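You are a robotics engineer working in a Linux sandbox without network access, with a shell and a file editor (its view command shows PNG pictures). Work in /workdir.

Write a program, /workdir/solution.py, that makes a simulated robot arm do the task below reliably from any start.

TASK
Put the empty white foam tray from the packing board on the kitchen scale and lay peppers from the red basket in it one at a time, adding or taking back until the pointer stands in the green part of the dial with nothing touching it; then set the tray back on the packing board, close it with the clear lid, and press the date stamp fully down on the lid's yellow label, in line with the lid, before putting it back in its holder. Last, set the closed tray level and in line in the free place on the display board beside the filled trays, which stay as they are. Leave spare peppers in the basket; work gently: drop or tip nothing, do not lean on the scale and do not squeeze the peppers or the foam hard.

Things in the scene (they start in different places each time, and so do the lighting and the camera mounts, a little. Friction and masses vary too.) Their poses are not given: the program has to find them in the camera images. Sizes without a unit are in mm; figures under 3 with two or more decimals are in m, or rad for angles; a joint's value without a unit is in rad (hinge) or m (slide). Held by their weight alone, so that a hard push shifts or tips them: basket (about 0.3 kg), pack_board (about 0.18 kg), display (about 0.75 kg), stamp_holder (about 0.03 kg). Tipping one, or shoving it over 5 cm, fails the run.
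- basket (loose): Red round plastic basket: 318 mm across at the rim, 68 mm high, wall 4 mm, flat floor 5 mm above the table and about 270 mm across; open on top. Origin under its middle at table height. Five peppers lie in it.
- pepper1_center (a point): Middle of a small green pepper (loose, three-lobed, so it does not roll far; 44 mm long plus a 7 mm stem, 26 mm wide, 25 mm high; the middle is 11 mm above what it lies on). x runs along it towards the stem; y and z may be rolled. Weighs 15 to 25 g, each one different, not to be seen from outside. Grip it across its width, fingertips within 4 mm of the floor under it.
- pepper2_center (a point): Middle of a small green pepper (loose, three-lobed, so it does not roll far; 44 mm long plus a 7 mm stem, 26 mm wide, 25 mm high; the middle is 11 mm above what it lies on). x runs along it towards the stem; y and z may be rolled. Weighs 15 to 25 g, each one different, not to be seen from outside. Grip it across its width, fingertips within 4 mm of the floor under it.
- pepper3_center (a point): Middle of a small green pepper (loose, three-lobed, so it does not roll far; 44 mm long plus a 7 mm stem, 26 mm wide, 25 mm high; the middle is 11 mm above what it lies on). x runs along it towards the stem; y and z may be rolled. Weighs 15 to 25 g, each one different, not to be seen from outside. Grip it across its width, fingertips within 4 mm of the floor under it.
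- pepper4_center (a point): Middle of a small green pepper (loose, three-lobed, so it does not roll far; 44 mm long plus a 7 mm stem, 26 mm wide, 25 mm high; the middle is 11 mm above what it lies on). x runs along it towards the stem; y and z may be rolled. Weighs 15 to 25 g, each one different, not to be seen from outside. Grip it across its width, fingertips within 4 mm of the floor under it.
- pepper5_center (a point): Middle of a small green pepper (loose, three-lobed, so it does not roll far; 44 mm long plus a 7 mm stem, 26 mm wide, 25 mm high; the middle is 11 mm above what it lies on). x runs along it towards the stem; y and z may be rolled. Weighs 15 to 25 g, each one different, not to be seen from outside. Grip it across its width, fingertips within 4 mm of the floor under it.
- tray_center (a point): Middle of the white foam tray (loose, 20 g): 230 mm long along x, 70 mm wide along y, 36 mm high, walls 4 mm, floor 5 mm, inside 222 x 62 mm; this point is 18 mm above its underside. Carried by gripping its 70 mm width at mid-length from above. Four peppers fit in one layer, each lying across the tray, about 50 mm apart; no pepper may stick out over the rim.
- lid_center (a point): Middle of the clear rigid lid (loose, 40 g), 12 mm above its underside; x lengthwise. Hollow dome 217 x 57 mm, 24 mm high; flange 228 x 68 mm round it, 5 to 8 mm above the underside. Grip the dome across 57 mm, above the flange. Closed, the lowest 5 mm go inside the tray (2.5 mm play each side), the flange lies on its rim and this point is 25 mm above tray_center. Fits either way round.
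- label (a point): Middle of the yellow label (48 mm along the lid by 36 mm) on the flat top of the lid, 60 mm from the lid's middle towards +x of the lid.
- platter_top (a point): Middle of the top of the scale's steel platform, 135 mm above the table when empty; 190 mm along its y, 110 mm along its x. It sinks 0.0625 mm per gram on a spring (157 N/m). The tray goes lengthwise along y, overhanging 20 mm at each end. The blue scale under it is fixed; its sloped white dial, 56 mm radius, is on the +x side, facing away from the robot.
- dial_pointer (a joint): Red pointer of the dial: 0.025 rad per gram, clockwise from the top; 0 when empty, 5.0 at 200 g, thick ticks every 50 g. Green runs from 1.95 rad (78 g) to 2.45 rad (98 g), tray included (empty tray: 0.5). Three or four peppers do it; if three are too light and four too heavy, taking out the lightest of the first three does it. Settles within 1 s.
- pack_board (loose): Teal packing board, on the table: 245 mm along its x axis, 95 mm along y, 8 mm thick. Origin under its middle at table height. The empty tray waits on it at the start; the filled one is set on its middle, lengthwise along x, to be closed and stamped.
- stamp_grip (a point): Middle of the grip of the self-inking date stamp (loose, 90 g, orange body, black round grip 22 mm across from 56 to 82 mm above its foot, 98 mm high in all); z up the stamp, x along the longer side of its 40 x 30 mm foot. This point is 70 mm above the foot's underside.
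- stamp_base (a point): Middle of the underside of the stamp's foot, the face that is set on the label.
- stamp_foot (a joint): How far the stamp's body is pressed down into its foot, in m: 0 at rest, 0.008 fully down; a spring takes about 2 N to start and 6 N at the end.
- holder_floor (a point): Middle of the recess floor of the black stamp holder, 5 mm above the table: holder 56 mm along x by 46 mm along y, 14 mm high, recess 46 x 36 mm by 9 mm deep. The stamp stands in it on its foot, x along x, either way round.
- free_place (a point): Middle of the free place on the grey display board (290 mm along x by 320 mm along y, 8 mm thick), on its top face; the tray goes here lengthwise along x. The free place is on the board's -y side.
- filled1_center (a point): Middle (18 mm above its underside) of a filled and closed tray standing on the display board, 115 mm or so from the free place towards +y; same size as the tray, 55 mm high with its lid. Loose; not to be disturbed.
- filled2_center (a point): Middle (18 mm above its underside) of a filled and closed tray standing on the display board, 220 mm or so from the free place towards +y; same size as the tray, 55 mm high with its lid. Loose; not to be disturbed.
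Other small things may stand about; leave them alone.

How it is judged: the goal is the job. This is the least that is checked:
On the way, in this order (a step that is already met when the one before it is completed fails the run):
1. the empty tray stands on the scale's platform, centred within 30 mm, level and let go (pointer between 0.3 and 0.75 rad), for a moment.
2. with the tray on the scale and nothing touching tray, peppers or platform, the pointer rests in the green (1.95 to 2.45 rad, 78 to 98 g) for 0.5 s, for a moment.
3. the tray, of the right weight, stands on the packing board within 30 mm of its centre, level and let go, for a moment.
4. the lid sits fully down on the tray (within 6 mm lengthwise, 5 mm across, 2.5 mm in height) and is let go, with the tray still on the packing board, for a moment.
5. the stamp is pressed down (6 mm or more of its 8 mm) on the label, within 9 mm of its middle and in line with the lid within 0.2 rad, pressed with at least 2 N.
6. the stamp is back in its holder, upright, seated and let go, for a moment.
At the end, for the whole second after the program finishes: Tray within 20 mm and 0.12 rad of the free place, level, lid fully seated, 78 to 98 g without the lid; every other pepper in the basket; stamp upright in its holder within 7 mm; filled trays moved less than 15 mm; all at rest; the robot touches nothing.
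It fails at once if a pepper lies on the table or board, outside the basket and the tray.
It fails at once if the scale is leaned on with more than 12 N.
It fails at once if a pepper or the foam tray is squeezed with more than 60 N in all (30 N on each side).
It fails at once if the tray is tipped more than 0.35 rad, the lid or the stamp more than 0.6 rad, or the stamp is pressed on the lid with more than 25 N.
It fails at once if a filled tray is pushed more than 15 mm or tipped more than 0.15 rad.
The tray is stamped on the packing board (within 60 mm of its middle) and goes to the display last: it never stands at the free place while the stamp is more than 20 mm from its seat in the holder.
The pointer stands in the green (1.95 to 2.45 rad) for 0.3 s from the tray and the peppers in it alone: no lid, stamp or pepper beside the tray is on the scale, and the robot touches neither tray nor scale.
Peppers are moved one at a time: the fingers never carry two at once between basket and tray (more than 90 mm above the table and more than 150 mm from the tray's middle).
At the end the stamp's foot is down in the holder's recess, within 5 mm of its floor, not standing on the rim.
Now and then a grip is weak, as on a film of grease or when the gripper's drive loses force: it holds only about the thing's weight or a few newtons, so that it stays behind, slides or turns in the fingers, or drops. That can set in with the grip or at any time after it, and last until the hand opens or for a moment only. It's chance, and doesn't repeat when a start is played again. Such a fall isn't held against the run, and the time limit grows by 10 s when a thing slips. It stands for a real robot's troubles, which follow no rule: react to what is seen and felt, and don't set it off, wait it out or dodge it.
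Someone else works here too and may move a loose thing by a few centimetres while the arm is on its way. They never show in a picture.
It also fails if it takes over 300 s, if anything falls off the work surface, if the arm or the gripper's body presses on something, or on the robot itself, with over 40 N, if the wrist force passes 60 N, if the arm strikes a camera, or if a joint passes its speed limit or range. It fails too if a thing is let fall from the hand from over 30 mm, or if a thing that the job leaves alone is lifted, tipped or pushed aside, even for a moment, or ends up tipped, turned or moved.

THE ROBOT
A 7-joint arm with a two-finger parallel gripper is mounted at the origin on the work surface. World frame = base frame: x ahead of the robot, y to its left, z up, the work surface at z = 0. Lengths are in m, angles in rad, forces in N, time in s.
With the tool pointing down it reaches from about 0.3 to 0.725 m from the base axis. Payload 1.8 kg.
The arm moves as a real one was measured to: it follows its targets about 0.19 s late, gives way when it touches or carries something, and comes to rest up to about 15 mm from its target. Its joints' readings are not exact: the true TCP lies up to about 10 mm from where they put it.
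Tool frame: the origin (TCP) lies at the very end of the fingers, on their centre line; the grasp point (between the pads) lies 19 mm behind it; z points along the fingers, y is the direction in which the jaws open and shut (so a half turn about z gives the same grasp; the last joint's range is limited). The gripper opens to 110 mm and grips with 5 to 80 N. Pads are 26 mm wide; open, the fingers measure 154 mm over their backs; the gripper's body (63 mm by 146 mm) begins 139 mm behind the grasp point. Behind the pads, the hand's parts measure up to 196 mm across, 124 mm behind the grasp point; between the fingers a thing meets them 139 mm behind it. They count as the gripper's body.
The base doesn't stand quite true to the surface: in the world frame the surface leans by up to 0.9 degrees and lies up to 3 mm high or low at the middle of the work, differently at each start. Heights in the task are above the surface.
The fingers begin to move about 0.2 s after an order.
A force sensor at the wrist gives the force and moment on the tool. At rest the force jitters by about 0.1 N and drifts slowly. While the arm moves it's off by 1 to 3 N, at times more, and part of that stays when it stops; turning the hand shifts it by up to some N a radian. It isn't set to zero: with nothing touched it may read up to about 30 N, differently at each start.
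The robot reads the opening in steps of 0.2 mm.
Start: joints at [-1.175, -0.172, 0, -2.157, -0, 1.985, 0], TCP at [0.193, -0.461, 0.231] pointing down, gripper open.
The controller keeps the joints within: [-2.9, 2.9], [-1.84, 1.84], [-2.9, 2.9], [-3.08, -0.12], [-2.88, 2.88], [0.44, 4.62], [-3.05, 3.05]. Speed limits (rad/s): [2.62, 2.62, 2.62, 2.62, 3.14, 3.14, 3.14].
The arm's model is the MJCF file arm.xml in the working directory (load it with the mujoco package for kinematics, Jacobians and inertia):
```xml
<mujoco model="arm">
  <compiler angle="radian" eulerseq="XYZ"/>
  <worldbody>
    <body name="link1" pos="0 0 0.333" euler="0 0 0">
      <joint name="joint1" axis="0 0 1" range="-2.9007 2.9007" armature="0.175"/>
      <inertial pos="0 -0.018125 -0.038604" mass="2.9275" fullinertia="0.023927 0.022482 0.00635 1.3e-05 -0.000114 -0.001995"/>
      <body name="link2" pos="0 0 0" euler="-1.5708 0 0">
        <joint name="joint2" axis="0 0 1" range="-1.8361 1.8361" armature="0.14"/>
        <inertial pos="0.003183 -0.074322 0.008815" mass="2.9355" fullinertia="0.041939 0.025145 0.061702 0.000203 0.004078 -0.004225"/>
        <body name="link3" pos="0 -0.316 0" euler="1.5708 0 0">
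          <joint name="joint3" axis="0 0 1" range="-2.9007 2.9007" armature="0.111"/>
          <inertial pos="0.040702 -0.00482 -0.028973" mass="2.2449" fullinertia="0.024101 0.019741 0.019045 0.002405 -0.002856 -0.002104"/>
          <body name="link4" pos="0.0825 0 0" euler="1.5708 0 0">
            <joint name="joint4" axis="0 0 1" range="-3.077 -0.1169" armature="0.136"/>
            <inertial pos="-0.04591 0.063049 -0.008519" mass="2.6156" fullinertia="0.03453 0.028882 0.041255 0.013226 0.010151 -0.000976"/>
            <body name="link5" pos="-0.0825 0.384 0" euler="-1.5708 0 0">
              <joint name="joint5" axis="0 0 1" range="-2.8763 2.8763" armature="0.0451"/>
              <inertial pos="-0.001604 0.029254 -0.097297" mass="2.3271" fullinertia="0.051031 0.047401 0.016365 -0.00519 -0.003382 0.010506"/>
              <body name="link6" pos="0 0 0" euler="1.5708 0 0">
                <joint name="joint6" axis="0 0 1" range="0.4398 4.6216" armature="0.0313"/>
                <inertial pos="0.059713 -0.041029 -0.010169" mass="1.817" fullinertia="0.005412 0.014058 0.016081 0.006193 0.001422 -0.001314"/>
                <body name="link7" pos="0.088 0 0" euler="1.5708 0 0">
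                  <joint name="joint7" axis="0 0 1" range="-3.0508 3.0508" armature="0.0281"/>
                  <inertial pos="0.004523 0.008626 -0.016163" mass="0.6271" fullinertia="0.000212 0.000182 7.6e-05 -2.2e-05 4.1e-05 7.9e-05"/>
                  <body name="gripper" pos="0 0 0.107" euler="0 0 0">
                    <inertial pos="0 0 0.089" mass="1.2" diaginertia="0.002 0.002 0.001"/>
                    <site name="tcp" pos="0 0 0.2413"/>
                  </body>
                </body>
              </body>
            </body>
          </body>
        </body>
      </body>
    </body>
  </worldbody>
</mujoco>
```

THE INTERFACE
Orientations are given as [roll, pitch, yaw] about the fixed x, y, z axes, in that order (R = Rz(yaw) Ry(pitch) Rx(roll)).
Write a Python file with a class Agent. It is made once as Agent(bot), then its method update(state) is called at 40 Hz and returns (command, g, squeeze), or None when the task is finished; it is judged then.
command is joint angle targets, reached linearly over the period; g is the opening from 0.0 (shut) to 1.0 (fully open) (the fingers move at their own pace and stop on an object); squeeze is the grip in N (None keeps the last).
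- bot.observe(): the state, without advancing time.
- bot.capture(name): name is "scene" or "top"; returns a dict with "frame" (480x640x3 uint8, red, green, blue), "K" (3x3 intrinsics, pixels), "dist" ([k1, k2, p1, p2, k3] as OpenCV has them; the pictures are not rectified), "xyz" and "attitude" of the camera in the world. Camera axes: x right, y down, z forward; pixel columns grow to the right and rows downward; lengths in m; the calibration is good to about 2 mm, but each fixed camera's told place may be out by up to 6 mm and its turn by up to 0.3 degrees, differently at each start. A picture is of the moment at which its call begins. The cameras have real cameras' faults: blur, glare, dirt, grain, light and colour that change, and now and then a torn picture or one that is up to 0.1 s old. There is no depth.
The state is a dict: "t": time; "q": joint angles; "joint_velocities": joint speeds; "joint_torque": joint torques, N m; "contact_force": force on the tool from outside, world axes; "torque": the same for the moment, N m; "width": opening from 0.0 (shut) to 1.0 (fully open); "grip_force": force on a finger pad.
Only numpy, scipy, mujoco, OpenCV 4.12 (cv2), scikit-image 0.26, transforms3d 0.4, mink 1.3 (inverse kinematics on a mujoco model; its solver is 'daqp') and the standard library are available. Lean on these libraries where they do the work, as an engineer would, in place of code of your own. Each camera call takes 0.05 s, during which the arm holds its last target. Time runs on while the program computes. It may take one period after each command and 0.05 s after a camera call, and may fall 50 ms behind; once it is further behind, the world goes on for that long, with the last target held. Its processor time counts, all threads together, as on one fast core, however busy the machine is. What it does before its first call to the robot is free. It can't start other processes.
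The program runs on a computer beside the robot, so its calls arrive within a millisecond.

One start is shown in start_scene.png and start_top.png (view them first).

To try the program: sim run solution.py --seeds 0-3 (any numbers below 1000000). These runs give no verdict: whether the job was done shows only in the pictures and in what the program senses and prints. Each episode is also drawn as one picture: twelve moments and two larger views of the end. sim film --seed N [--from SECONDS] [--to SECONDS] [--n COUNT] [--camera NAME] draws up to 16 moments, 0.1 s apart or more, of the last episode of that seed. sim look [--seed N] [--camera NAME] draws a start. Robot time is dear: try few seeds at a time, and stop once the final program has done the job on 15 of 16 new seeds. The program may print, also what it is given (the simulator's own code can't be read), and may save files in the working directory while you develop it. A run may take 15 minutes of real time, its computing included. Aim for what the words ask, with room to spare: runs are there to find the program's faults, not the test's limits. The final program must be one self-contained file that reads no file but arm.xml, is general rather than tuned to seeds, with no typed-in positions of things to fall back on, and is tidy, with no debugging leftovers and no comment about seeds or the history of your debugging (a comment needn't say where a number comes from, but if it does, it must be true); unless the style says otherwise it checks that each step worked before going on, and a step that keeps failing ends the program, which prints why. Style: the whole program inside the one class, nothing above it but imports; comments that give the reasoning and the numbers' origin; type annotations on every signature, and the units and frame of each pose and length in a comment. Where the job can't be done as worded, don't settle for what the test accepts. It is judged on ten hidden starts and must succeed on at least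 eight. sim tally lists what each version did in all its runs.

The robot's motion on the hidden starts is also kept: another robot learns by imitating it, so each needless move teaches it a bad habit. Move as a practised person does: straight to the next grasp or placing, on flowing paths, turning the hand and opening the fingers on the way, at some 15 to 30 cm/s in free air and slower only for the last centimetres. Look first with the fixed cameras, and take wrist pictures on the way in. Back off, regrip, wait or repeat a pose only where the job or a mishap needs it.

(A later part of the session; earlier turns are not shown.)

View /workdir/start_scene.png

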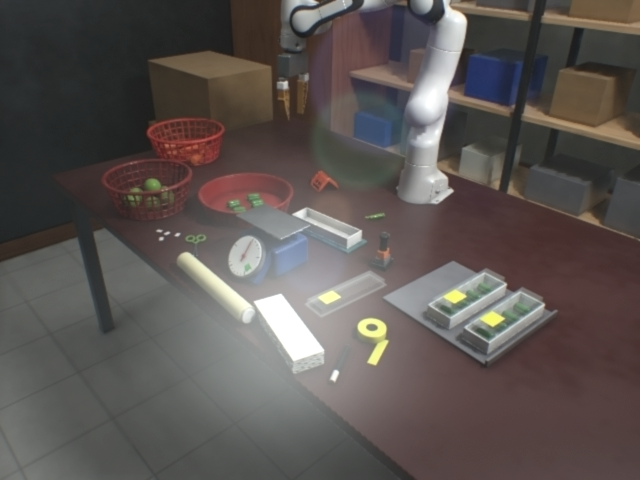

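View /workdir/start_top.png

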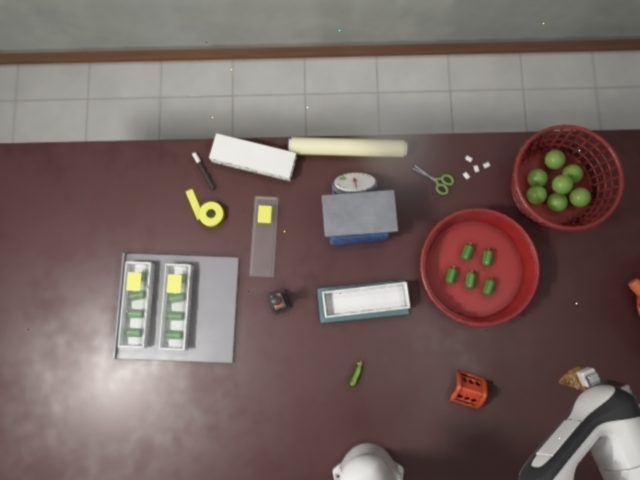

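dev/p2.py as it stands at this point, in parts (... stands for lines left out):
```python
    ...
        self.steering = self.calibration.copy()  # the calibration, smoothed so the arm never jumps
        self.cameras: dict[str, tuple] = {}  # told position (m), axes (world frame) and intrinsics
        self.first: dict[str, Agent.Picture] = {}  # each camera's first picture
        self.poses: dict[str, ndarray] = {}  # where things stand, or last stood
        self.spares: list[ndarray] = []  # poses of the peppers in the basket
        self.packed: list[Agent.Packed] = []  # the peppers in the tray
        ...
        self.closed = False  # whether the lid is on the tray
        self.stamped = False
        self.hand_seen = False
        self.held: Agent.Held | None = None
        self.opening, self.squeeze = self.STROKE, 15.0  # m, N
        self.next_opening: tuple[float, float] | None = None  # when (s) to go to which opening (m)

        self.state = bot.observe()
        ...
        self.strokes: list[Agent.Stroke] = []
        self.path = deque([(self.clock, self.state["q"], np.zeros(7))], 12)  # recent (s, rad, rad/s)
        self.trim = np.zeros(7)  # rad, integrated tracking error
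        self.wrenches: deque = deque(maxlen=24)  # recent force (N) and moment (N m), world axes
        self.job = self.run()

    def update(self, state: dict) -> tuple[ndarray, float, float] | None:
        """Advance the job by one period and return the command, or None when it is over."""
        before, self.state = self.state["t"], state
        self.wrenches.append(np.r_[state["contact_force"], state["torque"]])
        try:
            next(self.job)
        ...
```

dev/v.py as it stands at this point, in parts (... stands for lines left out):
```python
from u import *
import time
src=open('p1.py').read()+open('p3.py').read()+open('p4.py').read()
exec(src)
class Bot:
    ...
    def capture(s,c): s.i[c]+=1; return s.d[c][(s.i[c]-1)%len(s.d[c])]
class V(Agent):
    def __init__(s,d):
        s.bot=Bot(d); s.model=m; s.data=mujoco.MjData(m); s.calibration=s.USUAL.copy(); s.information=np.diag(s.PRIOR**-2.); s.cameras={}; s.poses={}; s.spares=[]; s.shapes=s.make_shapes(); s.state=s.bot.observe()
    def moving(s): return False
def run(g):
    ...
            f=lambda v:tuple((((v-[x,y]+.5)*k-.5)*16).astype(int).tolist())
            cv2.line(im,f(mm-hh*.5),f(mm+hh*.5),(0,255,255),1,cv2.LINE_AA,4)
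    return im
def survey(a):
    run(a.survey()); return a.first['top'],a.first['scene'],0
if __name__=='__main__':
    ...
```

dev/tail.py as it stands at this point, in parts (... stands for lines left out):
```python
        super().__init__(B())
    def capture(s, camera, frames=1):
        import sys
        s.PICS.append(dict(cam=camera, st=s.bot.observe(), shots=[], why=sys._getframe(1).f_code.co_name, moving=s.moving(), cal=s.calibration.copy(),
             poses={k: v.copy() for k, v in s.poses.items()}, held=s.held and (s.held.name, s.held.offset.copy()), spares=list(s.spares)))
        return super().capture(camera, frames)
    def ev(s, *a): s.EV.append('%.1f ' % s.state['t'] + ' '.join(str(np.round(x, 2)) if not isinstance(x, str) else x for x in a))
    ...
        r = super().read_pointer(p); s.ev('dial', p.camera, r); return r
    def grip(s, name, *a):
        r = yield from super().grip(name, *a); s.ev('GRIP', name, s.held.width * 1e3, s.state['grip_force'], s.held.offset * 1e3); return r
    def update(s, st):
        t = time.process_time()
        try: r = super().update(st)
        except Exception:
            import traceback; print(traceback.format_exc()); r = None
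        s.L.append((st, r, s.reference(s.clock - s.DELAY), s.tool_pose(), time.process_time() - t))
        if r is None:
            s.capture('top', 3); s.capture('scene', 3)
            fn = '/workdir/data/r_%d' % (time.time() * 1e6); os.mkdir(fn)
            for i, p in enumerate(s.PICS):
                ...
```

```bash
cd /workdir/dev; export OMP_NUM_THREADS=1; cat > p5.py <<'E'
    # ------------------------------------------------------------------ the job

    def run(self) -> Generator:
        """Do whichever step is due, again after a mishap, but not for ever."""
        yield from self.survey()
        self.origin = self.tool_pose()
        tries: Counter = Counter()
        trouble = "its result does not last"
        while step := self.step_due():
            tries[step] += 1
            if tries[step] > 6:
                raise self.Mishap(f"{step.__name__} keeps failing: {trouble}")
            try:
                yield from step()
            except self.Mishap as mishap:
                trouble = str(mishap)
                print(f"{self.state['t']:.1f} s, {step.__name__}: {trouble}.")
                yield from self.recover(isinstance(mishap, self.LeftBehind))
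        print(f"Done: {len(self.packed)} peppers, {self.reading:.1f} g with the tray.")

    def step_due(self) -> Callable[[], Generator] | None:
        """The next step, judged from how things stand, since a fall can undo earlier work."""
        if not self.weighed:
            return self.fill_tray if self.tray_on("scale") else self.put_tray_on_scale
        if "stand" not in self.poses:
            return self.put_stamp_away
        if not self.stamped and not self.tray_on("board"):
            return self.put_tray_on_board
        if not self.closed:
            return self.close_tray
        if not self.stamped:
            return self.stamp_label
        return None if self.tray_on("display") else self.put_tray_on_display

    def tray_on(self, base: str) -> bool:
        """Whether the tray stands in its place on the scale, the board or the display."""
        x, y, z, yaw = self.relative(self.compose(self.poses[base], self.TRAY_PLACES[base]), self.poses["tray"])
        distance, angle = (0.010, 0.06) if base == "display" else (0.020, 0.25)  # m, rad
        return np.hypot(x, y) < distance and abs(z) < 0.02 and abs(self.nearest(yaw, 0)) < angle

    def put_tray_on_scale(self) -> Generator:
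        """Set the tray on the platter; the next look at the dial checks it."""
        yield from self.pick("tray")
        # The platter's spring is far too soft to feel, so it is met by height alone.
        place = self.compose(self.poses["scale"], self.TRAY_PLACES["scale"])
        place[2] -= self.SINK * self.reading
        self.travel(self.holding_at(place), 0.003, self.SETTLE)
        yield from self.arrive()
        self.poses["tray"] = yield from self.release(place[2])

    def fill_tray(self) -> Generator:
        """Add or take back peppers until the pointer rests in the green."""
        low, high = self.GREEN
        margin = 0.9  # g inside the green: about three times a reading's error
        for _ in range(12):
            unweighed = sum(pepper.grams is None for pepper in self.packed)
            # Waiting for the dial is pointless while even a 25 g pepper would leave it short.
            if self.strays or self.reading + 25 * unweighed < low:
                yield from self.add_pepper()
                continue
            if unweighed:
                yield from self.weigh_hands_off()
            lightest = min(self.packed, key=attrgetter("grams"))
            room_without = self.reading - lightest.grams - low
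            if self.reading < low + margin and len(self.packed) < 4:
                yield from self.add_pepper()
            elif high - self.reading < min(margin, max(room_without, 0)):
                yield from self.take_back(lightest)
                margin /= 3  # there may be no better choice than this one
            else:
                self.weighed = True
                return
        raise self.Mishap("no choice of peppers brings the pointer into the green")

    def add_pepper(self) -> Generator:
        """Lay one more pepper across the tray: a fallen one if there is one, else a spare."""
        if self.strays:
            yield from self.pick_pepper(self.strays[0])
        else:
            self.look_in_basket(self.capture("top"))
            if not self.spares:
                raise self.Mishap("no pepper is to be seen in the basket")
            # With the hand in the basket, both cameras see the scale at rest.
            self.check_scale((yield from self.pick_pepper(max(self.spares, key=self.finger_room))))
        tray = self.poses["tray"]
        place = self.compose(tray, [self.free_slot(), 0, self.FLOOR - 0.001, np.pi / 2])  # it sinks 1 mm
        place[3] = self.nearest(place[3], self.held_pose()[3])
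        place = self.compose(place, [-0.003, 0, 0, 0])  # back by about half the stem
        source = self.held_pose()
        self.travel(self.holding_at(place, 2 * np.pi), 0.004, self.SETTLE)
        yield from self.arrive()
        place = yield from self.release(tray[2] + self.FLOOR)
        self.packed.append(self.Packed(self.relative(tray, place)))
        self.spares = [pose for pose in self.spares if self.apart(pose, source) > 0.015]
        del self.strays[:1]

    def finger_room(self, pose: ndarray) -> float:
        """How far (m) the fingers stay from other peppers' axes and the wall when gripping a spare."""
        fingers = [self.compose(pose, [x, y, 0, 0]) for x in (-0.013, 0.013) for y in (-0.028, 0.028)]
        others = [self.compose(other, [x, 0, 0, 0])
                  for other in self.spares if other is not pose for x in (-0.012, 0, 0.012)]
        return min([self.apart(finger, other) for finger in fingers for other in others]
                   + [0.14 - self.apart(finger, self.poses["basket"]) for finger in fingers])

    def free_slot(self) -> float:
        """Where (m along the tray) the next pepper goes."""
        slots = np.r_[self.SLOTS, np.arange(-0.076, 0.077, 0.004)]
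        gaps = np.full(len(slots), 0.016)  # m beside the pepper: all that a finger needs
        for x, _, _, yaw in (pepper.place for pepper in self.packed):
            gaps = np.minimum(gaps, abs(slots - x) - 0.026 - 0.014 * abs(np.cos(yaw)))
        if gaps.max() < 0.004:
            raise self.Mishap("the tray has no room for the pepper")
        return slots[gaps.argmax()]

    def take_back(self, pepper: Packed) -> Generator:
        """Return a pepper from the tray to a free spot in the basket."""
        pose = self.compose(self.poses["tray"], pepper.place)
        top, _ = yield from self.pick_pepper(pose)
        self.look_in_basket(top)
        rings = [self.circle(radius, self.FLOOR, 16)[:, 0] for radius in (0.03, 0.06, 0.08)]
        spots = self.poses["basket"][:3] + np.vstack(rings)
        # 60 mm from the others is room enough; of such spots the nearest wins.
        merits = [min([0.06] + [self.apart(spot, other) for other in self.spares])
                  - 0.01 * self.apart(spot, pose) for spot in spots]
        yield from self.touch_down(self.holding_at(np.r_[spots[np.argmax(merits)], pose[3]]), 0.005)
        self.packed.remove(pepper)
        self.spares.append((yield from self.release(self.FLOOR)))
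        self.check_scale([self.capture("top"), self.capture("scene", 3)])

    def weigh_hands_off(self) -> Generator:
        """Take the hand out of the tray and read the dial once it has settled."""
        clear = self.destination()
        clear[2] = self.poses["tray"][2] + self.TRAY_HEIGHT + self.CLEARANCE + self.ROUNDING
        if self.dial_dazzles:  # only the top camera can read it, so the arm must leave its view
            way = (self.poses["basket"] - self.poses["scale"])[:2]
            clear[:2] = self.poses["scale"][:2] + 0.2 * way / np.linalg.norm(way)
        self.travel(clear)
        yield from self.pause(0.9)  # the rest of the dial's second: the fingers took 0.1 s to open
        yield from self.arrive()
        self.check_scale([self.capture("top" if self.dial_dazzles else "scene", 4)])

    def check_scale(self, pictures: list[Picture]) -> None:
        """Read the dial, check it against what should be on the scale, and note new weights."""
        grams, errors = np.array([self.read_pointer(picture) for picture in pictures]).T
        if pictures[-1].camera == "scene":
            self.dial_dazzles = errors[-1] > max(0.8, 1.5 * min(errors[:-1], default=1))
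        if errors.min() > 2:
            raise self.Mishap("the dial cannot be read")
        agree = abs(grams - grams[errors.argmin()]) < 4
        reading = float(np.average(grams, weights=agree * errors ** -2))
        new = [pepper for pepper in self.packed if pepper.grams is None]
        added = reading - self.TRAY_GRAMS - sum(pepper.grams or 0 for pepper in self.packed)
        if not 15 * len(new) - 6 < added < 25 * len(new) + 6:  # a pepper weighs 15 to 25 g
            for pepper in self.packed:
                pepper.grams = None
            raise self.Mishap(f"the dial shows {reading:.0f} g for the tray and {len(self.packed)} peppers")
        for pepper in new:
            pepper.grams = added / len(new)
        self.reading = reading
        self.poses["tray"][2] = self.PLATTER_TOP - self.SINK * reading
        if len(pictures) > 1:
            self.check_tray(pictures)

    def check_tray(self, pictures: list[Picture]) -> None:
        """Check that the tray stands where it was left, and refine its place lengthwise.

        Across, and in yaw, the jaws set it more exactly than the cameras can see.
        """
        tray = self.poses["tray"]
        seen = self.fit(pictures, "tray", tray, slack=4)
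        along, across, _, yaw = self.relative(tray, seen.pose)
        if seen.support < self.FOUND or abs(along) > 0.010 or abs(across) > 0.005 or abs(yaw) > 0.05:
            raise self.Mishap("the tray is not where it was left")
        self.poses["tray"] = self.compose(tray, [0.7 * along, 0, 0, 0])  # the old value still counts

    def put_tray_on_board(self) -> Generator:
        """Set the filled tray on the middle of the packing board."""
        yield from self.pick("tray")
        yield from self.set_tray_on("board", np.pi)

    def set_tray_on(self, base: str, period: float) -> Generator:
        """Set the held tray in its place on a board, give or take `period` (rad), and let go."""
        height = yield from self.set_down_on(base, self.TRAY_PLACES[base], 0.007, period)
        doubtful = self.held.slipped or abs(height) > 0.005
        self.poses["tray"] = yield from self.release(self.BOARD_TOP)
        if doubtful:
            self.rise(0.095)
            yield from self.arrive()
            yield from self.relocate("tray", self.capture_both(3))

    def close_tray(self) -> Generator:
        """Seat the lid, its label at the end nearer the stamp."""
        yield from self.relocate("lid", self.capture_both())
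        pictures = yield from self.pick("lid")
        self.held.refuge = self.holding_at(self.lid_home)
        self.check_tray(pictures)
        if any(self.sticks_out(place) for place in self.peppers_in_tray(pictures[0])):
            raise self.Mishap("a pepper lies on the tray's rim")
        turn = np.pi * (self.relative(self.poses["tray"], self.poses["stand"])[0] < 0)
        yield from self.insert("tray", np.array([0, 0, self.LID_SEAT, turn]), 0.005, 2 * np.pi)
        lid = yield from self.release(self.poses["tray"][2] + self.LID_SEAT)
        self.note_closed(lid)

    def note_closed(self, lid: ndarray) -> None:
        """From now on treat the lid, at this pose, as a part of the tray."""
        self.lid_on_tray = self.relative(self.poses["tray"], lid)
        self.poses.pop("lid", None)

    @property
    def closed(self) -> bool:
        """Whether the lid is seated on the tray."""
        return "lid" not in self.poses

    def lid_is_seated(self, pictures: list[Picture]) -> bool:
        """Whether the label shows where a seated lid has it; if so its place is noted."""
        tray = self.poses["tray"]
        seat = self.compose(tray, [0, 0, self.LID_SEAT, self.nearest(0, self.lid_on_tray[3])])
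        label = self.compose(seat, [self.LABEL_OFFSET, 0, self.LID_HEIGHT, 0])
        seen = self.fit(pictures, "label", label, slack=4, freedom=(0.01, 0.01, 0.005, 0.01))
        # 2.5 mm of play or of height, and as much again for the cameras.
        return seen.support > 0.25 and abs(self.relative(label, seen.pose)[:3]).max() < 0.005

    def stamp_label(self) -> Generator:
        """Press the stamp on the label, in line with the lid, and put it back."""
        yield from self.relocate("stand", self.capture_both())
        pictures = yield from self.pick("stand")
        self.poses["holder"] = self.poses.pop("stand")
        self.check_tray(pictures)
        if not self.lid_is_seated(pictures):
            raise self.Mishap("the lid is not seated")
        label = self.compose(self.lid_on_tray, [self.LABEL_OFFSET, 0, self.LID_HEIGHT, 0])
        yield from self.set_down_on("tray", label, 0.006)
        yield from self.press()
        self.stamped = True
        yield from self.put_stamp_away()

    def press(self) -> Generator:
        """Press the held stamp, which stands on the label, down to its stop."""
        if self.grip_is_weak():
            raise self.LeftBehind("the grip is too weak to press the stamp")
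        start, trim, force = self.tool_pose()[2], self.trim, 0.0
        self.queue([0, 0, -0.026, 0], 1.2, 0.15)  # its 8 mm, and what the soft arm gives way
        while self.moving() and force < 10:  # N: past the spring's 6 N, far from the 25 N allowed
            yield
            force = min(self.forces[-1][2], self.forces[-2][2]) - self.unloaded
        self.brake(0.05)
        for _ in range(8):  # 0.2 s for the ink
            yield
        depth, self.trim = start - self.tool_pose()[2], trim
        if force < 8 or depth < 0.006:
            raise self.LeftBehind(f"the stamp went down only {1000 * depth:.0f} mm, at {force:.0f} N")

    def put_stamp_away(self) -> Generator:
        """Stand the stamp in its holder."""
        if not self.held:
            yield from self.pick("stamp")
        yield from self.insert("holder", np.array([0, 0, self.FLOOR, 0]), 0.009, np.pi)
        self.poses["stand"] = yield from self.release(0.0)
        self.poses.pop("stamp", None)
        del self.poses["holder"]

    def put_tray_on_display(self) -> Generator:
        """Set the closed tray in the free place, lift the hand clear and check the result."""
        yield from self.pick("tray")
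        # The filled trays have their labels towards the display's +x; match them if it is as quick.
        self.held.offset[3] += self.nearest(0, self.lid_on_tray[3])
        self.lid_on_tray = np.array([0, 0, self.LID_SEAT, 0])
        matching = self.holding_at(self.compose(self.poses["display"], self.TRAY_PLACES["display"]), 2 * np.pi)
        yield from self.set_tray_on("display", np.pi * (2 if abs(matching - self.tool_pose())[3] < 2 else 1))
        self.rise(0.11)
        yield from self.arrive()
        pictures = self.capture_both(3)
        self.check_tray(pictures)
        if not self.lid_is_seated(pictures):
            raise self.Mishap("the lid is not seated")

    # ------------------------------------------------------------------ picking and placing

    def pick(self, name: str) -> Generator[None, None, list[Picture]]:
        """Grip the tray, the lid or the stamp; returns pictures taken with the hand at rest."""
        kind = "stamp" if name == "stand" else name
        inset = np.array([0, 0, self.FLOOR * (name == "stand"), 0])  # from the holder to the stamp
        # A part-filled tray is held towards its heavy end, but with the pads still on its middle.
        moment = sum(pepper.place[0] * (pepper.grams or 20) for pepper in self.packed) * (name == "tray")
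        balance = np.clip(moment / (self.reading + 40 * self.closed), -0.012, 0.012)
        for _ in range(3):
            self.reach_for(kind, self.compose(self.poses[name], inset + [balance, 0, 0, 0]))
            if (yield from self.still_there(name, self.height_of(name) - self.GRIPS[kind].height)):
                break
        pictures = yield from self.grip(kind)
        if name in self.views:  # the calibration has just changed, and the thing's pose with it
            self.poses[name] = self.fit(self.views.pop(name), name, self.poses[name], slack=2).pose
        self.hold(kind, self.poses[name] + inset)
        return pictures

    def pick_pepper(self, pose: ndarray) -> Generator[None, None, list[Picture]]:
        """Grip the pepper at a pose; returns pictures taken with the hand at rest."""
        in_basket = self.apart(pose, self.poses["basket"]) < 0.14
        feel = in_basket and not self.floor_felt
        goal = self.reach_for("pepper", pose + [0, 0, 0.004 * feel, 0], not feel)
        if in_basket and not (yield from self.still_there("basket", 0.025)):
            raise self.Mishap("the basket has been moved")
        if feel:  # the cameras give the floor's height only to 3 mm, so it is felt once
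            height = yield from self.touch_down(np.r_[goal[:2], self.FLOOR, goal[3]], goal[2] - self.FLOOR)
            if abs(height) < 0.005:
                self.learn_height(self.FLOOR)
            self.floor_felt = True
            self.origin[2] = self.FLOOR + 0.001
        pictures = yield from self.grip("pepper")
        self.hold("pepper", pose)
        return pictures

    def reach_for(self, kind: str, pose: ndarray, settle: bool = True) -> ndarray:
        """Queue the move to grip a thing at a pose, and return the tool pose that it ends at."""
        grip = self.GRIPS[kind]
        goal = self.turned_least(pose + [0, 0, grip.height, 0], np.pi)
        if kind == "stamp":  # its grip is round
            goal[3] = self.destination()[3]
        self.squeeze = grip.squeeze
        self.travel(goal, 0.003 * settle, self.SETTLE, grip.opening)
        return goal

    def turned_least(self, goal: ndarray, period: float) -> ndarray:
        """A tool pose turned by whole periods (rad) to need little turning and keep joint 7 midway."""
        bearing = np.arctan2(goal[1], goal[0])
        yaw = self.nearest(goal[3], 0.75 * self.destination()[3] + 0.25 * bearing, period)
        if abs(yaw - bearing) > 2.7:  # joint 7 ends at 3.05 rad
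            yaw = self.nearest(yaw, bearing, period)
        return np.r_[goal[:3], yaw]

    def still_there(self, name: str, height: float) -> Generator[None, None, bool]:
        """Glance at a thing just before coming down to it, in case someone has moved it.

        It is in the way from `height` (m) above the move's end. If it has moved, the arm stops,
        its new pose is noted and the answer is False.
        """
        yield from self.arrive(height + 0.05)  # 50 mm is enough to look and brake in
        before = self.poses[name]
        if self.in_place(name, [self.capture("scene")]):
            return True
        rest = self.destination()
        self.brake()
        yield from self.arrive()
        yield from self.relocate(name, self.capture_both(3))
        if name == "basket" and self.apart(self.poses[name], before) < 0.005:
            self.travel(rest)
            return True
        return False

    def grip(self, kind: str) -> Generator[None, None, list[Picture]]:
        """Finish the move, close on a thing and check that it is firmly there.

        The hand is then at rest, so it is looked at for the calibration; returns those pictures.
        """
        grip = self.GRIPS[kind]
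        yield from self.arrive(0.003)  # the fingers take 0.2 s to start
        for _ in range(3):
            self.opening = 0.0
            widths = deque([self.STROKE], 4)
            for _ in range(60):
                yield from self.tick()
                widths.append(self.width())
                if np.ptp(widths) < 0.0005 and widths[-1] < grip.width + 0.006:
                    break
            yield from self.arrive()
            if abs(self.width() - grip.width) > 0.007:
                raise self.Mishap(f"the fingers closed to {1000 * self.width():.0f} mm, not on the {kind}")
            pictures = self.capture_both()
            self.fit(pictures, "hand", np.zeros(4), True, 4 if self.floor_felt else 8, self.EXACT)
            yield
            if not self.grip_is_weak():
                return pictures
            yield from self.open_by(0.006)
        raise self.Mishap(f"the grip on the {kind} stays weak")

    def hold(self, kind: str, pose: ndarray) -> None:
        """Note that the thing that lay at a pose is now in the hand."""
        tool = self.tool_pose()
        x, _, z, yaw = self.relative(tool, pose)
        # The jaws have centred it and, unless it is round, squared it.
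        offset = np.array([x, 0, z, yaw if kind == "stamp" else self.nearest(0, yaw)])
        self.held = self.Held(kind, offset, self.width(), self.state["q"], pose[2], tool)

    def width(self) -> float:
        """The jaws' present opening (m)."""
        return self.state["width"] * self.STROKE

    def grip_is_weak(self) -> bool:
        """Whether the pads press far less than they were told to."""
        return self.state["grip_force"] < 0.6 * self.squeeze

    def held_pose(self) -> ndarray:
        """The present pose of the held thing."""
        return self.compose(self.tool_pose(), self.held.offset)

    def holding_at(self, place: ndarray, period: float = np.pi) -> ndarray:
        """The tool pose that has the held thing at the pose `place`, give or take `period` (rad)."""
        goal = self.turned_least(place - [0, 0, 0, self.held.offset[3]], period)
        return self.compose(goal, self.held.offset * [-1, -1, -1, 0])

    def set_down_on(self, base: str, spot: Any, above: float,
                    period: float = np.pi) -> Generator[None, None, float]:
        """Carry the held thing to `spot`, a pose in the frame of `base`, and lower it until it rests.

        It feels its way from `above` (m) over the spot; returns how far (m) too high it stopped.
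        """
        slipped = self.held.slipped
        for _ in range(4):
            goal = self.holding_at(self.compose(self.poses[base], spot), period)
            margin = above + 0.015 * slipped  # a thing that has slipped may hang lower
            slow = self.come_down(goal, margin)
            there = yield from self.still_there(base, margin + self.OVERSHOOT)
            if there and self.held.slipped == slipped:
                break
            slipped = self.held.slipped
            self.brake()
        else:
            raise self.Mishap(f"the {base} cannot be seen to stand still")
        height = (yield from self.feel(slow)) - goal[2]
        if base == "board" and not self.held.slipped and abs(height) < 0.004:
            self.learn_height(self.BOARD_TOP - self.held.level, self.held.q)
        return height

    def insert(self, base: str, spot: ndarray, depth: float, period: float) -> Generator:
        """Set the held thing into a recess `depth` (m) deep, at `spot` in the frame of `base`.

        If it stops on the rim, the places round about are tried, a little over its play away.
        """
        heights = [(yield from self.set_down_on(base, spot, depth + 0.003, period))]
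        if heights[0] < 0.45 * depth:
            return
        if self.held.slipped and self.held.kind == "lid":
            raise self.Mishap("the lid has slipped in the fingers")
        goal = self.holding_at(self.compose(self.poses[base], spot), period)
        axes = self.turn([0, 0, self.poses[base][3]])
        for x, y in ((1, 0), (-1, 0), (0, 1), (0, -1), (1, 1), (-1, 1), (-1, -1), (1, -1)):
            if max(heights) - heights[0] > 0.6 * depth:  # this is the rim, so the first try was in
                x = y = 0
            above = heights[0] + depth + 0.002
            self.rise(goal[2] + above)
            yield from self.arrive()
            shift = np.r_[axes @ [0.0035 * x, 0.0035 * y, 0], 0]
            heights.append((yield from self.touch_down(goal + shift, above)))
            if heights[-1] < max(0.45 * depth, max(heights) - 0.6 * depth):
                return
        raise self.Mishap(f"the {self.held.kind} does not go into the {base}")

    def release(self, level: float) -> Generator[None, None, ndarray]:
        """Let go of the held thing over a support `level` (m) high; returns the pose it is left at."""
        pose, slack = self.held_pose(), self.GRIPS[self.held.kind].slack
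        pose[2], self.held = level, None
        yield from self.open_by(slack)
        return pose

    def open_by(self, slack: float) -> Generator:
        """Open the jaws by `slack` (m) and wait until they nearly have."""
        self.opening = min(self.width() + slack, self.STROKE)
        for _ in range(40):
            yield
            if self.width() > self.opening - 0.003:
                return

    # ------------------------------------------------------------------ mishaps

    def recover(self, nothing_moved: bool) -> Generator:
        """Stop, put down what is held and, unless `nothing_moved`, stand back and take stock."""
        self.next_opening = None
        if self.bumped():
            self.halt()
            self.queue([0, 0, 0.015, 0], 0.1, 0.2)
        else:
            self.brake()
        while self.moving():
            yield
        if self.held:
            yield from self.put_back()
        elif self.opening == 0:
            yield from self.open_by(0.012)
        if nothing_moved:
            if self.width() < 0.02:  # the fingers have shut above the thing: open them before going down
                yield from self.open_by(self.last_opening - self.width())
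            return
        # Drawn in to 0.32 m from the base, the arm hides none of the work from the top camera.
        here = self.destination()
        self.travel(np.r_[here[:2] * 0.32 / np.linalg.norm(here[:2]), max(here[2], 0.16), here[3]], opening=0.1)
        while self.moving():
            yield
        for tries_left in (2, 1, 0):
            try:
                yield from self.take_stock(self.capture_both(3))
                return
            except self.Mishap:
                if not tries_left:
                    raise
            yield from self.pause(0.5)  # things may still be rolling

    def put_back(self) -> Generator:
        """Return the held thing to where it can safely stand, and let go."""
        held = self.held
        held.slipped = True  # nothing more is to be made of a weak grip now
        gap = np.linalg.norm((self.destination() - held.refuge)[:3])
        try:
            if gap > 0.001:
                self.travel(held.refuge, min(gap, 0.02), self.SETTLE)
                yield from self.arrive()
        except self.Mishap:  # it has fallen, or it met its support early
            self.halt()
        if self.held:
            level = held.refuge[2] + held.offset[2]
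            pose = yield from self.release(level)
            if held.kind in self.poses:
                self.poses[held.kind] = pose
            elif held.kind == "stamp":
                self.poses["stand"] = self.poses.pop("holder")

    def take_stock(self, pictures: list[Picture]) -> Generator:
        """Find every loose thing again, wherever it has got to."""
        for name in ("display", "basket"):
            yield from self.relocate(name, pictures)
        filled = [(self.compose(self.poses["display"], [0, 0.06, 0, 0]), 0.145, 0.11)]
        try:
            yield from self.relocate("tray", pictures, 0.55)
        except self.Mishap:
            del self.poses["tray"]
            heights = [self.BOARD_TOP, self.PLATTER_TOP - self.SINK * self.reading]
            self.poses["tray"] = yield from self.find(pictures, "tray", heights, filled)
        if self.poses["tray"][2] < 0.05:
            self.poses["tray"][2] = self.ground_under(self.poses["tray"])
        yield from self.relocate("board", pictures, 0.2)
        yield from self.find_lid(pictures, filled)
        yield from self.find_stamp_again(pictures)
        if not self.closed:
            self.count_peppers(pictures[0])
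            if not self.weighed and not self.strays and self.tray_on("scale"):
                self.check_scale(pictures)

    def ground_under(self, pose: ndarray) -> float:
        """The height (m) of the board or the table under a pose."""
        return self.BOARD_TOP * (not self.outside(pose[:3], self.taken("board", "display")))

    def find_lid(self, pictures: list[Picture], taken: list) -> Generator:
        """Find the lid: seated, where it lay, or fallen on the table or askew on the tray."""
        if self.closed and self.lid_is_seated(pictures):
            return
        if not self.closed and self.in_place("lid", pictures):
            return
        on_rim = self.poses["tray"][2] + self.TRAY_HEIGHT
        lid = yield from self.find(pictures, "lid", [0, on_rim], taken)
        lid[2] = max(lid[2], self.ground_under(lid))
        self.note_closed(lid)
        if not self.lid_is_seated(pictures):
            self.poses["lid"] = lid

    def find_stamp_again(self, pictures: list[Picture]) -> Generator:
        """Find the stamp: in its holder, or standing where it fell."""
        home = self.poses.pop("stand" if "stand" in self.poses else "holder")
        self.poses.pop("stamp", None)
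        seen = yield from self.find_stamp(pictures, "stand", home, 0.05)
        if seen.support > 0.45:
            self.poses["stand"] = seen.pose
            return
        self.poses["holder"] = home
        yield from self.relocate("holder", pictures, 0.2)
        fits, middle = [], (home + self.poses["tray"]) / 2
        for height in (0, self.poses["tray"][2] + self.height_of("tray")):
            fits.append((yield from self.find_stamp(pictures, "stamp", np.r_[middle[:2], height, 0], 0.2)))
        seen = max(fits, key=attrgetter("support"))
        if seen.support < 0.45:
            raise self.Mishap("the stamp is nowhere to be seen upright")
        self.poses["stamp"] = seen.pose

    def count_peppers(self, top: Picture) -> None:
        """Sort the five peppers into spare, packed and stray ones."""
        tray, before = self.poses["tray"], self.packed
        self.spares, self.packed, self.strays = [], [], []
        self.look_in_basket(top)
        for place in self.peppers_in_tray(top):
            if self.sticks_out(place):  # it leans on the rim, so its middle is about 15 mm up
                self.strays.append(self.compose(tray, place + [0, 0, 0.015, 0]))
            else:
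                known = [old.grams for old in before if abs(old.place[0] - place[0]) < 0.012]
                self.packed.append(self.Packed(place, known[0] if known else None))
        if len(self.spares) + len(self.packed) + len(self.strays) < 5:
            # Green things that were on the table from the start are not ours.
            others = self.find_peppers(self.first["top"], self.AREA, self.AREA_SPAN)
            ours = self.spares + self.strays + [self.compose(tray, pepper.place) for pepper in self.packed]
            known = self.project("top", np.reshape(others + ours, (-1, 4))[:, :3])
            for pose in self.find_peppers(top, self.AREA, self.AREA_SPAN):
                new = np.linalg.norm(known - self.project("top", pose[:3]), axis=1).min(initial=99) > 8  # pixels
                if new and self.allowed(pose[:3], self.taken("display")):
                    self.strays.append(self.on_support(pose))
        if len(self.spares) + len(self.packed) + len(self.strays) < 5:
            raise self.Mishap("a pepper is missing")
        self.weighed &= len(self.packed) == len(before) and not self.strays

    def on_support(self, pose: ndarray) -> ndarray:
        """A pose seen from above at table height, slid along the line of sight onto what is there."""
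        eye, _ = self.camera_frame("top")
        platter = self.PLATTER_TOP - self.SINK * self.reading
        high, low = (eye + (pose[:3] - eye) * (1 - z / eye[2]) for z in (platter, self.ground_under(pose)))
        return np.r_[low if self.outside(high, self.taken("scale")) else high, pose[3]]

    def peppers_in_tray(self, top: Picture) -> list[ndarray]:
        """The poses, in the tray's frame, of the peppers seen in it."""
        tray = self.poses["tray"]
        places = [self.relative(tray, pose) for pose in self.find_peppers(top, tray + [0, 0, self.FLOOR, 0], 0.115)
                  if self.in_full_view(top, pose)]
        return [place for place in places if abs(place[0]) < 0.115 and abs(place[1]) < 0.035]

    @staticmethod
    def sticks_out(place: ndarray) -> bool:
        """Whether a pepper at a pose in the tray's frame reaches out over the tray's walls."""
        extent = 0.012 + 0.010 * abs(np.array([np.cos(place[3]), np.sin(place[3])]))
        return bool((abs(place[:2]) + extent > [0.116, 0.036]).any())

E
python - <<'E'
from ed import rep
rep('p1.py','from collections import deque','from collections import Counter, deque','from itertools import combinations\n','',
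('    DIAL_MARGIN','    # Layout of'),'''    # Fitted to pictures: the pointer's hub (m, scale's frame) and the dial's lean from upright (rad).
    DIAL_HUB = np.array([0.1083, 0.0, 0.066])
    DIAL_LEAN = 0.70
    # The tray's pose in the frame of each thing it is set on. The free place is 115 mm beside the
    # first filled tray, which pictures show about 5 mm off the display's middle.
    TRAY_PLACES = {"scale": (0, 0, PLATTER_TOP, np.pi / 2), "board": (0, 0, BOARD_TOP, 0),
                   "display": (0, -0.110, BOARD_TOP, 0)}
    SLOTS = (-0.024, 0.024, -0.072, 0.072)  # m along the tray; inner ones first, for its balance

''',
('    # (inner, outer)','\n    # The arm'),'''    FOUND = 0.4  # share of its edges that a thing must show to count as seen
    # (inner, outer): things that lie in or on another's solid, which must not count as hiding them.
    NESTED = {("lid", "tray"), ("label", "tray"), ("pepper", "tray"), ("pepper", "scale"),
              ("tray", "scale"), ("holder", "stand"), ("stamp", "stand")}
''',
('    CRUISE, CLIMB','    SPIN'),'''    CRUISE, CLIMB = 0.25, 0.19  # m/s in free air: across, and up or down
    SETTLE, CREEP = 0.04, 0.016  # m/s for the last millimetres: to a known height, and into contact
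    CLEARANCE = 0.014  # m kept over things in the way
    ROUNDING = 0.012  # m of extra height, which lets an arc's corners be round
    OVERSHOOT = 0.007  # m below its expected height that a support is still felt for
''',
('    # Per thing: its length','    class Mishap'),'''    @dataclass
    class Grip:
        """How a kind of thing is gripped."""

        size: tuple[float, float]  # its length and width (m)
        width: float  # m, the opening read on it; the soft pads give 1 to 4 mm
        height: float  # m, the fingertips above its underside
        opening: float  # m, to come down with
        slack: float  # m to open by on letting go
        squeeze: float  # N; for foam and peppers half or less of the 30 N that they bear

    GRIPS = {"tray": Grip((0.230, 0.070), 0.069, 0.007, 0.100, 0.014, 15.0),
             "pepper": Grip((0.058, 0.026), 0.023, 0.0015, 0.040, 0.010, 12.0),
             "lid": Grip((0.228, 0.068), 0.055, 0.011, 0.085, 0.020, 20.0),
             "stamp": Grip((0.040, 0.030), 0.022, 0.057, 0.065, 0.022, 40.0)}

''',
'''    @dataclass
    class Shape''','''    class LeftBehind(Mishap):
        """A mishap after which everything is still where it was known to be."""

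    @dataclass
    class Shape''',
('        name: str\n        offset','    @dataclass(eq=False)\n    class Packed'),'''        kind: str
        offset: ndarray  # its pose in the upright frame at the tool
        width: float  # m, the jaws' opening on it
        q: ndarray  # rad, the joint readings when it was gripped
        level: float  # m, the height of what it then lay on
        refuge: ndarray  # the tool pose at which to put it down after a mishap
        slipped: bool = False  # whether the grip has been felt to weaken

''')
rep('p2.py',('        self.poses: dict','        self.held:'),'''        self.poses: dict[str, ndarray] = {}  # where things stand, or stood before they were gripped
        self.views: dict[str, list] = {}  # the pictures that a thing's pose comes from
        self.lid_home = np.zeros(4)  # the lid's first pose
        self.lid_on_tray = np.zeros(4)  # its pose in the tray's frame, once it is seated
        self.spares: list[ndarray] = []  # poses of the peppers in the basket
        self.strays: list[ndarray] = []  # poses of peppers that have fallen elsewhere
        self.packed: list[Agent.Packed] = []
        self.reading = self.TRAY_GRAMS  # g, the tray's weight as last read
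        self.weighed = self.stamped = self.floor_felt = False
        self.dial_dazzles = False  # whether glare hides the pointer from the scene camera
''','        self.next_opening:','        self.last_opening = self.STROKE  # m, the opening last come down with\n        self.next_opening:',
('        self.wrenches: deque','        self.job'),'''        self.forces: deque = deque(maxlen=24)  # recent wrist force readings (N, world axes)
        self.unloaded = 0.0  # N, the upward reading just before the last touch
''','self.wrenches.append(np.r_[state["contact_force"], state["torque"]])','self.forces.append(state["contact_force"])')
rep('p5.py','        self.squeeze = grip.squeeze\n','        self.squeeze, self.last_opening = grip.squeeze, grip.opening\n',
'''    def lid_is_seated(self, pictures: list[Picture]) -> bool:
        """Whether the label shows where a seated lid has it; if so its place is noted."""''','''    def lid_is_seated(self, pictures: list[Picture]) -> bool:
        """Whether the label shows where a seated lid has it."""''')
rep('p6.py',('    def skyline','        radius = np'),'''    def height_of(self, name: str) -> float:
        """How tall (m) a thing stands above its own underside."""
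        closed_tray = self.LID_SEAT + self.LID_HEIGHT
        return {"scale": self.PLATTER_TOP, "tray": closed_tray if self.closed else self.TRAY_HEIGHT,
                "lid": self.LID_HEIGHT, "stand": 0.103, "stamp": 0.098, "holder": 0.014,
                "display": self.BOARD_TOP + closed_tray}[name]

    def skyline(self, points: ndarray) -> ndarray:
        """Height (m) of whatever stands within 15 mm of points (m), apart from the thing held."""
        margin, heights = 0.015, np.zeros(points.shape[:-1])
        # Half length, y from and y to (m, own frame). The scale's body juts out beyond its
        # platter, and only the filled side of the display is in the way.
        blocks = {"scale": (0.075, -0.095, 0.095), "display": (0.145, -0.040, 0.160),
                  "tray": (0.115, -0.035, 0.035), "lid": (0.114, -0.034, 0.034),
                  **dict.fromkeys(("stand", "stamp", "holder"), (0.028, -0.023, 0.023))}
        for name, (length, low, high) in blocks.items():
            if self.standing(name):
                pose = self.poses[name]
                x, y, _ = np.moveaxis((points - pose[:3]) @ self.turn([0, 0, pose[3]]), -1, 0)
                over = (abs(x) < length + margin) & (y > low - margin) & (y < high + margin)
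                heights = np.maximum(heights, over * (pose[2] + self.height_of(name)))
''',
'''    def travel(''','''    def standing(self, name: str) -> bool:
        """Whether a thing is at its noted pose, and not in the hand."""
        return name in self.poses and not (self.held and self.held.kind == name)

    def rise(self, height: float) -> None:
        """Queue a move straight up to a fingertip height (m)."""
        step = max(height - self.destination()[2], 0)
        self.queue([0, 0, step, 0], step / self.CLIMB, self.RAMP if step > 0.02 else 0.2)

    def travel(''',
'self.state["width"] * self.STROKE) / 2','self.width()) / 2','*self.held.size, 0)[:, 0] @ self.turn([0, 0, self.held.offset[3]]).T','*self.GRIPS[self.held.kind].size, 0)[:, 0]\n            outline = outline @ self.turn([0, 0, self.held.offset[3]]).T',
'+ 0.014  # m of clearance','+ self.CLEARANCE','+ 0.012)  # the extra rounds the corners','+ self.ROUNDING)',
'''    def servo''','''    def halt(self) -> None:
        """Drop the strokes and stay where the tool really is, as after touching something."""
        self.origin, self.strokes = self.tool_pose(), []

    def servo''',
('    def tick',None),'''    def bumped(self) -> bool:
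        """Whether the hand has just met something; moving alone swings the reading by about 4 N."""
        forces = np.array(self.forces)
        push = forces[-2:].mean(0) - np.median(forces, 0)
        return max(np.hypot(*push[:2]), push[2]) > 6

    def tick(self) -> Generator:
        """Let one period pass, watching for a bump and for a failing grip."""
        yield
        if self.moving() and self.bumped():
            raise self.Mishap("the hand bumped into something")
        held = self.held
        if held and self.grip_is_weak():
            lifted = np.linalg.norm((self.tool_pose() - self.tool_pose(held.q))[:3])
            if self.width() < held.width - 0.009:
                self.held = None
                raise self.Mishap(f"the {held.kind} slipped from the fingers")
            if lifted < 0.004 and not held.slipped:  # barely off its support: a new grip is cheap
                raise self.LeftBehind(f"the grip on the {held.kind} went weak")
            held.slipped = True

    def pause(self, duration: float) -> Generator:
        """Let `duration` (s) pass."""
        until = self.state["t"] + duration
        while self.state["t"] < until:
            yield from self.tick()

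    def arrive(self, within: float = 0.0) -> Generator:
        """Wait until the strokes are done, or the tool is `within` (m) of their end."""
        while self.moving() and np.linalg.norm((self.destination() - self.reference(self.clock))[:3]) >= within:
            yield from self.tick()

    def come_down(self, goal: ndarray, above: float) -> float:
        """Queue a move to `above` (m) over a tool pose, then slowly on past it; returns when (s)."""
        return self.travel(goal - [0, 0, self.OVERSHOOT, 0], above + self.OVERSHOOT)

    def feel(self, slow: float) -> Generator[None, None, float]:
        """Stop at the first touch after the time `slow` (s); returns the fingertips' height (m)."""
        while self.clock < slow + 0.05:
            yield from self.tick()
        self.unloaded = np.median(np.array(self.forces)[-5:, 2])
        while self.moving():
            yield
            earlier, latest = np.array(self.forces)[-2:, 2] - self.unloaded
            if latest > 3 or min(earlier, latest) > 1.6:  # N; at this speed it jitters by 0.5 N
                break
        self.halt()
        if self.held and self.width() < self.held.width - 0.009:
            yield from self.tick()  # reports the loss
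        return self.origin[2]

    def touch_down(self, goal: ndarray, above: float) -> Generator[None, None, float]:
        """Feel down to a tool pose from `above` (m) over it; returns how far (m) too high it stopped."""
        return (yield from self.feel(self.come_down(goal, above))) - goal[2]

    def learn_height(self, rise: float, since: ndarray | None = None) -> None:
        """Kalman update from a touch: the fingertips are `rise` (m) above the table.

        If joint readings `since` (rad) are given, `rise` counts from where they were then instead.
        """
        start, misses = self.calibration, []
        for nudge in 1e-5 * np.eye(len(start) + 1, len(start), -1):  # the first row is no nudge
            self.calibration = start + nudge
            misses.append(self.tool_pose()[2] - rise - (0 if since is None else self.tool_pose(since)[2]))
        slopes, spread = (np.array(misses[1:]) - misses[0]) / 1e-5, 0.0003  # m, a touch's scatter
        self.information = self.information + np.outer(slopes, slopes) / spread ** 2
        self.calibration = start - np.linalg.solve(self.information, slopes) * misses[0] / spread ** 2
        self.steering = self.calibration.copy()
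        self.halt()

''')
rep('p3.py',('    def constrain',None),'',
'''            "stamp": self.stack''','''            "label": self.Shape(self.outline(0.048, 0.036, 0)),
            "stamp": self.stack''',
'if other in self.poses and other != name','if self.standing(other) and other != name',
('    def allowed','    def best_shift'),'''    def outside(self, places: ndarray, taken: Any) -> ndarray:
        """Which places (m) lie outside all the areas taken: (pose, half length, half width in m)."""
        outside = np.ones(places.shape[:-1], bool)
        for pose, length, width in taken:
            local = np.abs((places - pose[:3]) @ self.turn([0, 0, pose[3]]))
            outside &= (local[..., 0] > length) | (local[..., 1] > width)
        return outside

    def allowed(self, places: ndarray, taken: Any) -> ndarray:
        """Which places (m) are within the arm's reach, or nearly, and outside the areas taken."""
        distance = np.linalg.norm(places[..., :2], axis=-1)
        return (distance > 0.27) & (distance < 0.76) & self.outside(places, taken)

''',
('        H = self.H','    # -----'),'''        if picture.camera == "top":
            # From above only the wrist's dark, slanting cap shows; joint 7 does not turn it.
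            cap = self.circle(1, 0, 24) @ np.array([[0.0337, 0, 0.0088], [0, 0.0333, 0], [0, 0, 0]])
            cap[:, 0] += [0.0015, 0, -0.4184]
            return self.Shape(cap @ self.turn([0, 0, picture.q[6]]))
        body = 0.0469, 0.144, -0.230, -0.160
        mount = 0.0274, 0.0288, -0.1468, -0.1226  # the white block at the root of each finger
        block = np.vstack([self.outline(*mount[:2], z) for z in mount[2:]] + [self.uprights(*mount)])
        half, tip, taper = 0.013, 0.0028, 0.427  # a finger's half width, tip thickness, and its slope
        edges, solids = [self.outline(*body[:2], body[3]), self.uprights(*body)], [self.box(*body)]
        for side in (-1, 1):
            pad = side * (picture.opening / 2 + 0.0006)
            place = np.array([0, pad + side * 0.0266, 0])
            edges += [block + [place, 0 * place], self.line((-half, pad, -0.0013), (half, pad, -0.0013))]
            solids.append(self.box(*mount) + place)
            for x in (-half, half):  # the pad's long edges, and those of the finger's back
                edges += [self.line((x, pad, 0), (x, pad, -0.115)),
                          self.line((x, pad + side * tip, 0), (x, pad + side * (tip + taper * 0.07), -0.07))]
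            for height in (0.001, 0.015, 0.03, 0.05, 0.07):  # the wedge, as steps
                near, far = sorted((pad, pad + side * (tip + taper * height)))
                solids.append(((-half, near, -0.12), (half, far, -height)))
        return self.Shape(np.vstack(edges), solids)

''',
'''    @staticmethod
    def sample''','''    def capture_both(self, frames: int = 1) -> list[Picture]:
        """A top picture and a scene picture, in that order."""
        return [self.capture("top", frames), self.capture("scene", frames)]

    @staticmethod
    def sample''','result.support > 0.4','result.support > self.FOUND')
rep('p4.py','best.support < 0.4','best.support < self.FOUND',('    def survey',None),'''    def survey(self) -> Generator:
        """Find everything before moving, and reconcile the cameras and the table."""
        pictures = self.capture_both(4)
        self.first = {picture.camera: picture for picture in pictures}
        for name in ("display", "scale", "basket", "lid", "tray"):
            slack = 3 if self.poses else 8  # pixels by which the cameras may still disagree
            height = self.BOARD_TOP * (name == "tray")
            pose = yield from self.find(pictures, name, [height], self.taken(*self.poses), slack)
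            self.poses[name] = self.fit(pictures, name, pose, True, slack).pose
        under = self.poses["tray"] * [1, 1, 0, 1]
        boards = yield from self.search(pictures, "board", under, 0.03, under[3] + np.arange(-0.3, 0.3, 0.04))
        self.poses["board"] = self.fit(pictures, "board", boards[0], True).pose
        self.fit(pictures[1:], "hand", np.zeros(4), True, 7, self.EXACT)
        for name, pose in self.poses.items():  # once more, under the final calibration
            self.poses[name] = self.fit(pictures, name, pose, slack=2).pose
        stand = yield from self.find_stamp(pictures, "stand", self.AREA, self.AREA_SPAN, self.taken(*self.poses))
        self.poses["stand"], self.lid_home, self.views["tray"] = stand.pose, self.poses["lid"], pictures
        # Rectangles look the same half a turn round. But the dial faces away from the robot, and
        # the display's free side is the one with less to see on it.
        scale, display = self.poses["scale"], self.poses["display"]
        scale[3] = self.nearest(scale[3], np.arctan2(scale[1], scale[0]))
        side = self.grid(np.array(self.TRAY_PLACES["display"]), (30, 8), 0.004) @ self.turn([0, 0, display[3]]).T
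        busy = [sum(self.sample(picture.pixels, self.project(picture.camera, display[:3] + points)).std((0, 1)).sum()
                    for picture in pictures) for points in (side, side * [-1, -1, 1])]
        display[3] += np.pi * (busy[0] > busy[1])
        self.look_in_basket(pictures[0])

    def in_place(self, name: str, pictures: list[Picture]) -> bool:
        """A quick check that a thing's edges fit best where it is noted to be."""
        pose = self.poses[name]
        for picture in pictures:
            _, middles, halves = self.visible_edges(picture, name, pose[:3], self.turn([0, 0, pose[3]]))
            # A move of 15 mm shows as 2.5 pixels or more, even along the line of sight.
            if len(middles) >= 8 and np.linalg.norm(self.best_shift(picture, middles, halves, 14)) > 2.1:
                return False
        return True

    def relocate(self, name: str, pictures: list[Picture], support: float = FOUND) -> Generator:
        """Find a thing within 6 cm of its noted pose, showing at least `support` of its edges."""
        pose = self.poses[name]
        if not self.in_place(name, pictures):
            yaws = pose[3] + np.arange(-0.4, 0.41, 0.05 if name != "basket" else 1)
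            pose = (yield from self.search(pictures, name, pose, 0.06, yaws))[0]
        if name in ("stand", "stamp", "holder"):
            seen = self.fit_faces(pictures, name, pose, False)
        else:
            seen = self.fit(pictures, name, pose, slack=2)
            self.views[name] = pictures
        if seen.support < support * (0.5 if name == "holder" else 1):  # black on dark red shows poorly
            raise self.Mishap(f"the {name} is not where it was")
        self.poses[name] = seen.pose

    def in_full_view(self, picture: Picture, pepper: ndarray) -> bool:
        """Whether nothing hides any part of a pepper at a pose."""
        return not self.hidden(picture, pepper[:3] + self.circle(0.025, 0.013, 6)[:, 0], "pepper").any()

    def look_in_basket(self, top: Picture) -> None:
        """Update the spare peppers' poses; those that the arm hides keep their last."""
        floor = self.poses["basket"] + [0, 0, self.FLOOR, 0]
        seen = [pose for pose in self.find_peppers(top, floor, 0.135)
                if self.apart(pose, floor) < 0.14 and self.in_full_view(top, pose)]
        self.spares = seen + [pose for pose in self.spares if not self.in_full_view(top, pose)
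                              and all(self.apart(pose, other) > 0.02 for other in seen)]
''',
'''pose: ndarray) -> Fit:
        """Fit the stamp or its holder, given its place to within a centimetre.''','''pose: ndarray, any_yaw: bool) -> Fit:
        """Fit the stamp or its holder, starting within a centimetre and, unless `any_yaw`, 0.3 rad.''',
('        starts = sorted','        pose = pose + np.insert'),'''        starts = [np.zeros(3)]
        if any_yaw:  # length and width differ little, so the best yaw is also tried a quarter turn round
            best = min(np.outer(np.arange(-4, 4), [0, 0, np.pi / 8]), key=misfit)
            starts = [best, best + [0, 0, np.pi / 2]]
        simplex = np.vstack([np.zeros(3), np.diag([0.004, 0.004, 0.2])])
        tries = [minimize(misfit, start, method="Nelder-Mead",
                          options={"initial_simplex": start + simplex, "maxfev": 45}) for start in starts]
''','key=attrgetter("support")).pose)','key=attrgetter("support")).pose, True)')
rep('tail.py',"(s.held.name, s.held.offset.copy())","(s.held.kind, s.held.offset.copy())","why=sys._getframe(1).f_code.co_name","why=sys._getframe(2 if sys._getframe(1).f_code.co_name=='capture_both' else 1).f_code.co_name",
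('    def grip','    def update'),'''    def hold(s, name, *a):
        super().hold(name, *a); s.ev('GRIP', name, s.held.width * 1e3, s.state['grip_force'], s.held.offset[:3] * 1e3, s.tool_pose()[3])
    def in_place(s, name, p):
        r = super().in_place(name, p); s.ev('in_place', name, str(r))
        if not r: print('  # %.1f not in place: %s' % (s.state['t'], name))
        return r
    def set_down_on(s, base, *a):
        r = yield from super().set_down_on(base, *a); s.ev('TOUCH', base, r * 1e3); s.TT.append('%s %.1f' % (base, r * 1e3)); return r
    def touch_down(s, *a):
        r = yield from super().touch_down(*a); s.ev('TOUCH', r * 1e3); s.TT.append('%.1f' % (r * 1e3)); return r
''','s.EV = []','s.EV = []; s.TT = []; s.wk = None; np.set_printoptions(suppress=True)',
'        if r is None:\n','''        if s.held and s.held.slipped and s.wk is not s.held: s.wk = s.held; print('  # %.1f weak %s' % (st['t'], s.held.kind))
        if r is None:
            print('  # touch', ', '.join(s.TT)); print('  #', [e for e in s.EV if 'label' in e])
''')
rep('v.py',"open('p3.py').read()","open('p5.py').read()+open('p6.py').read()+open('p3.py').read()","s.spares=[];","s.spares=[]; s.views={}; s.held=None;")
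E
time ./go.sh 2-5
```

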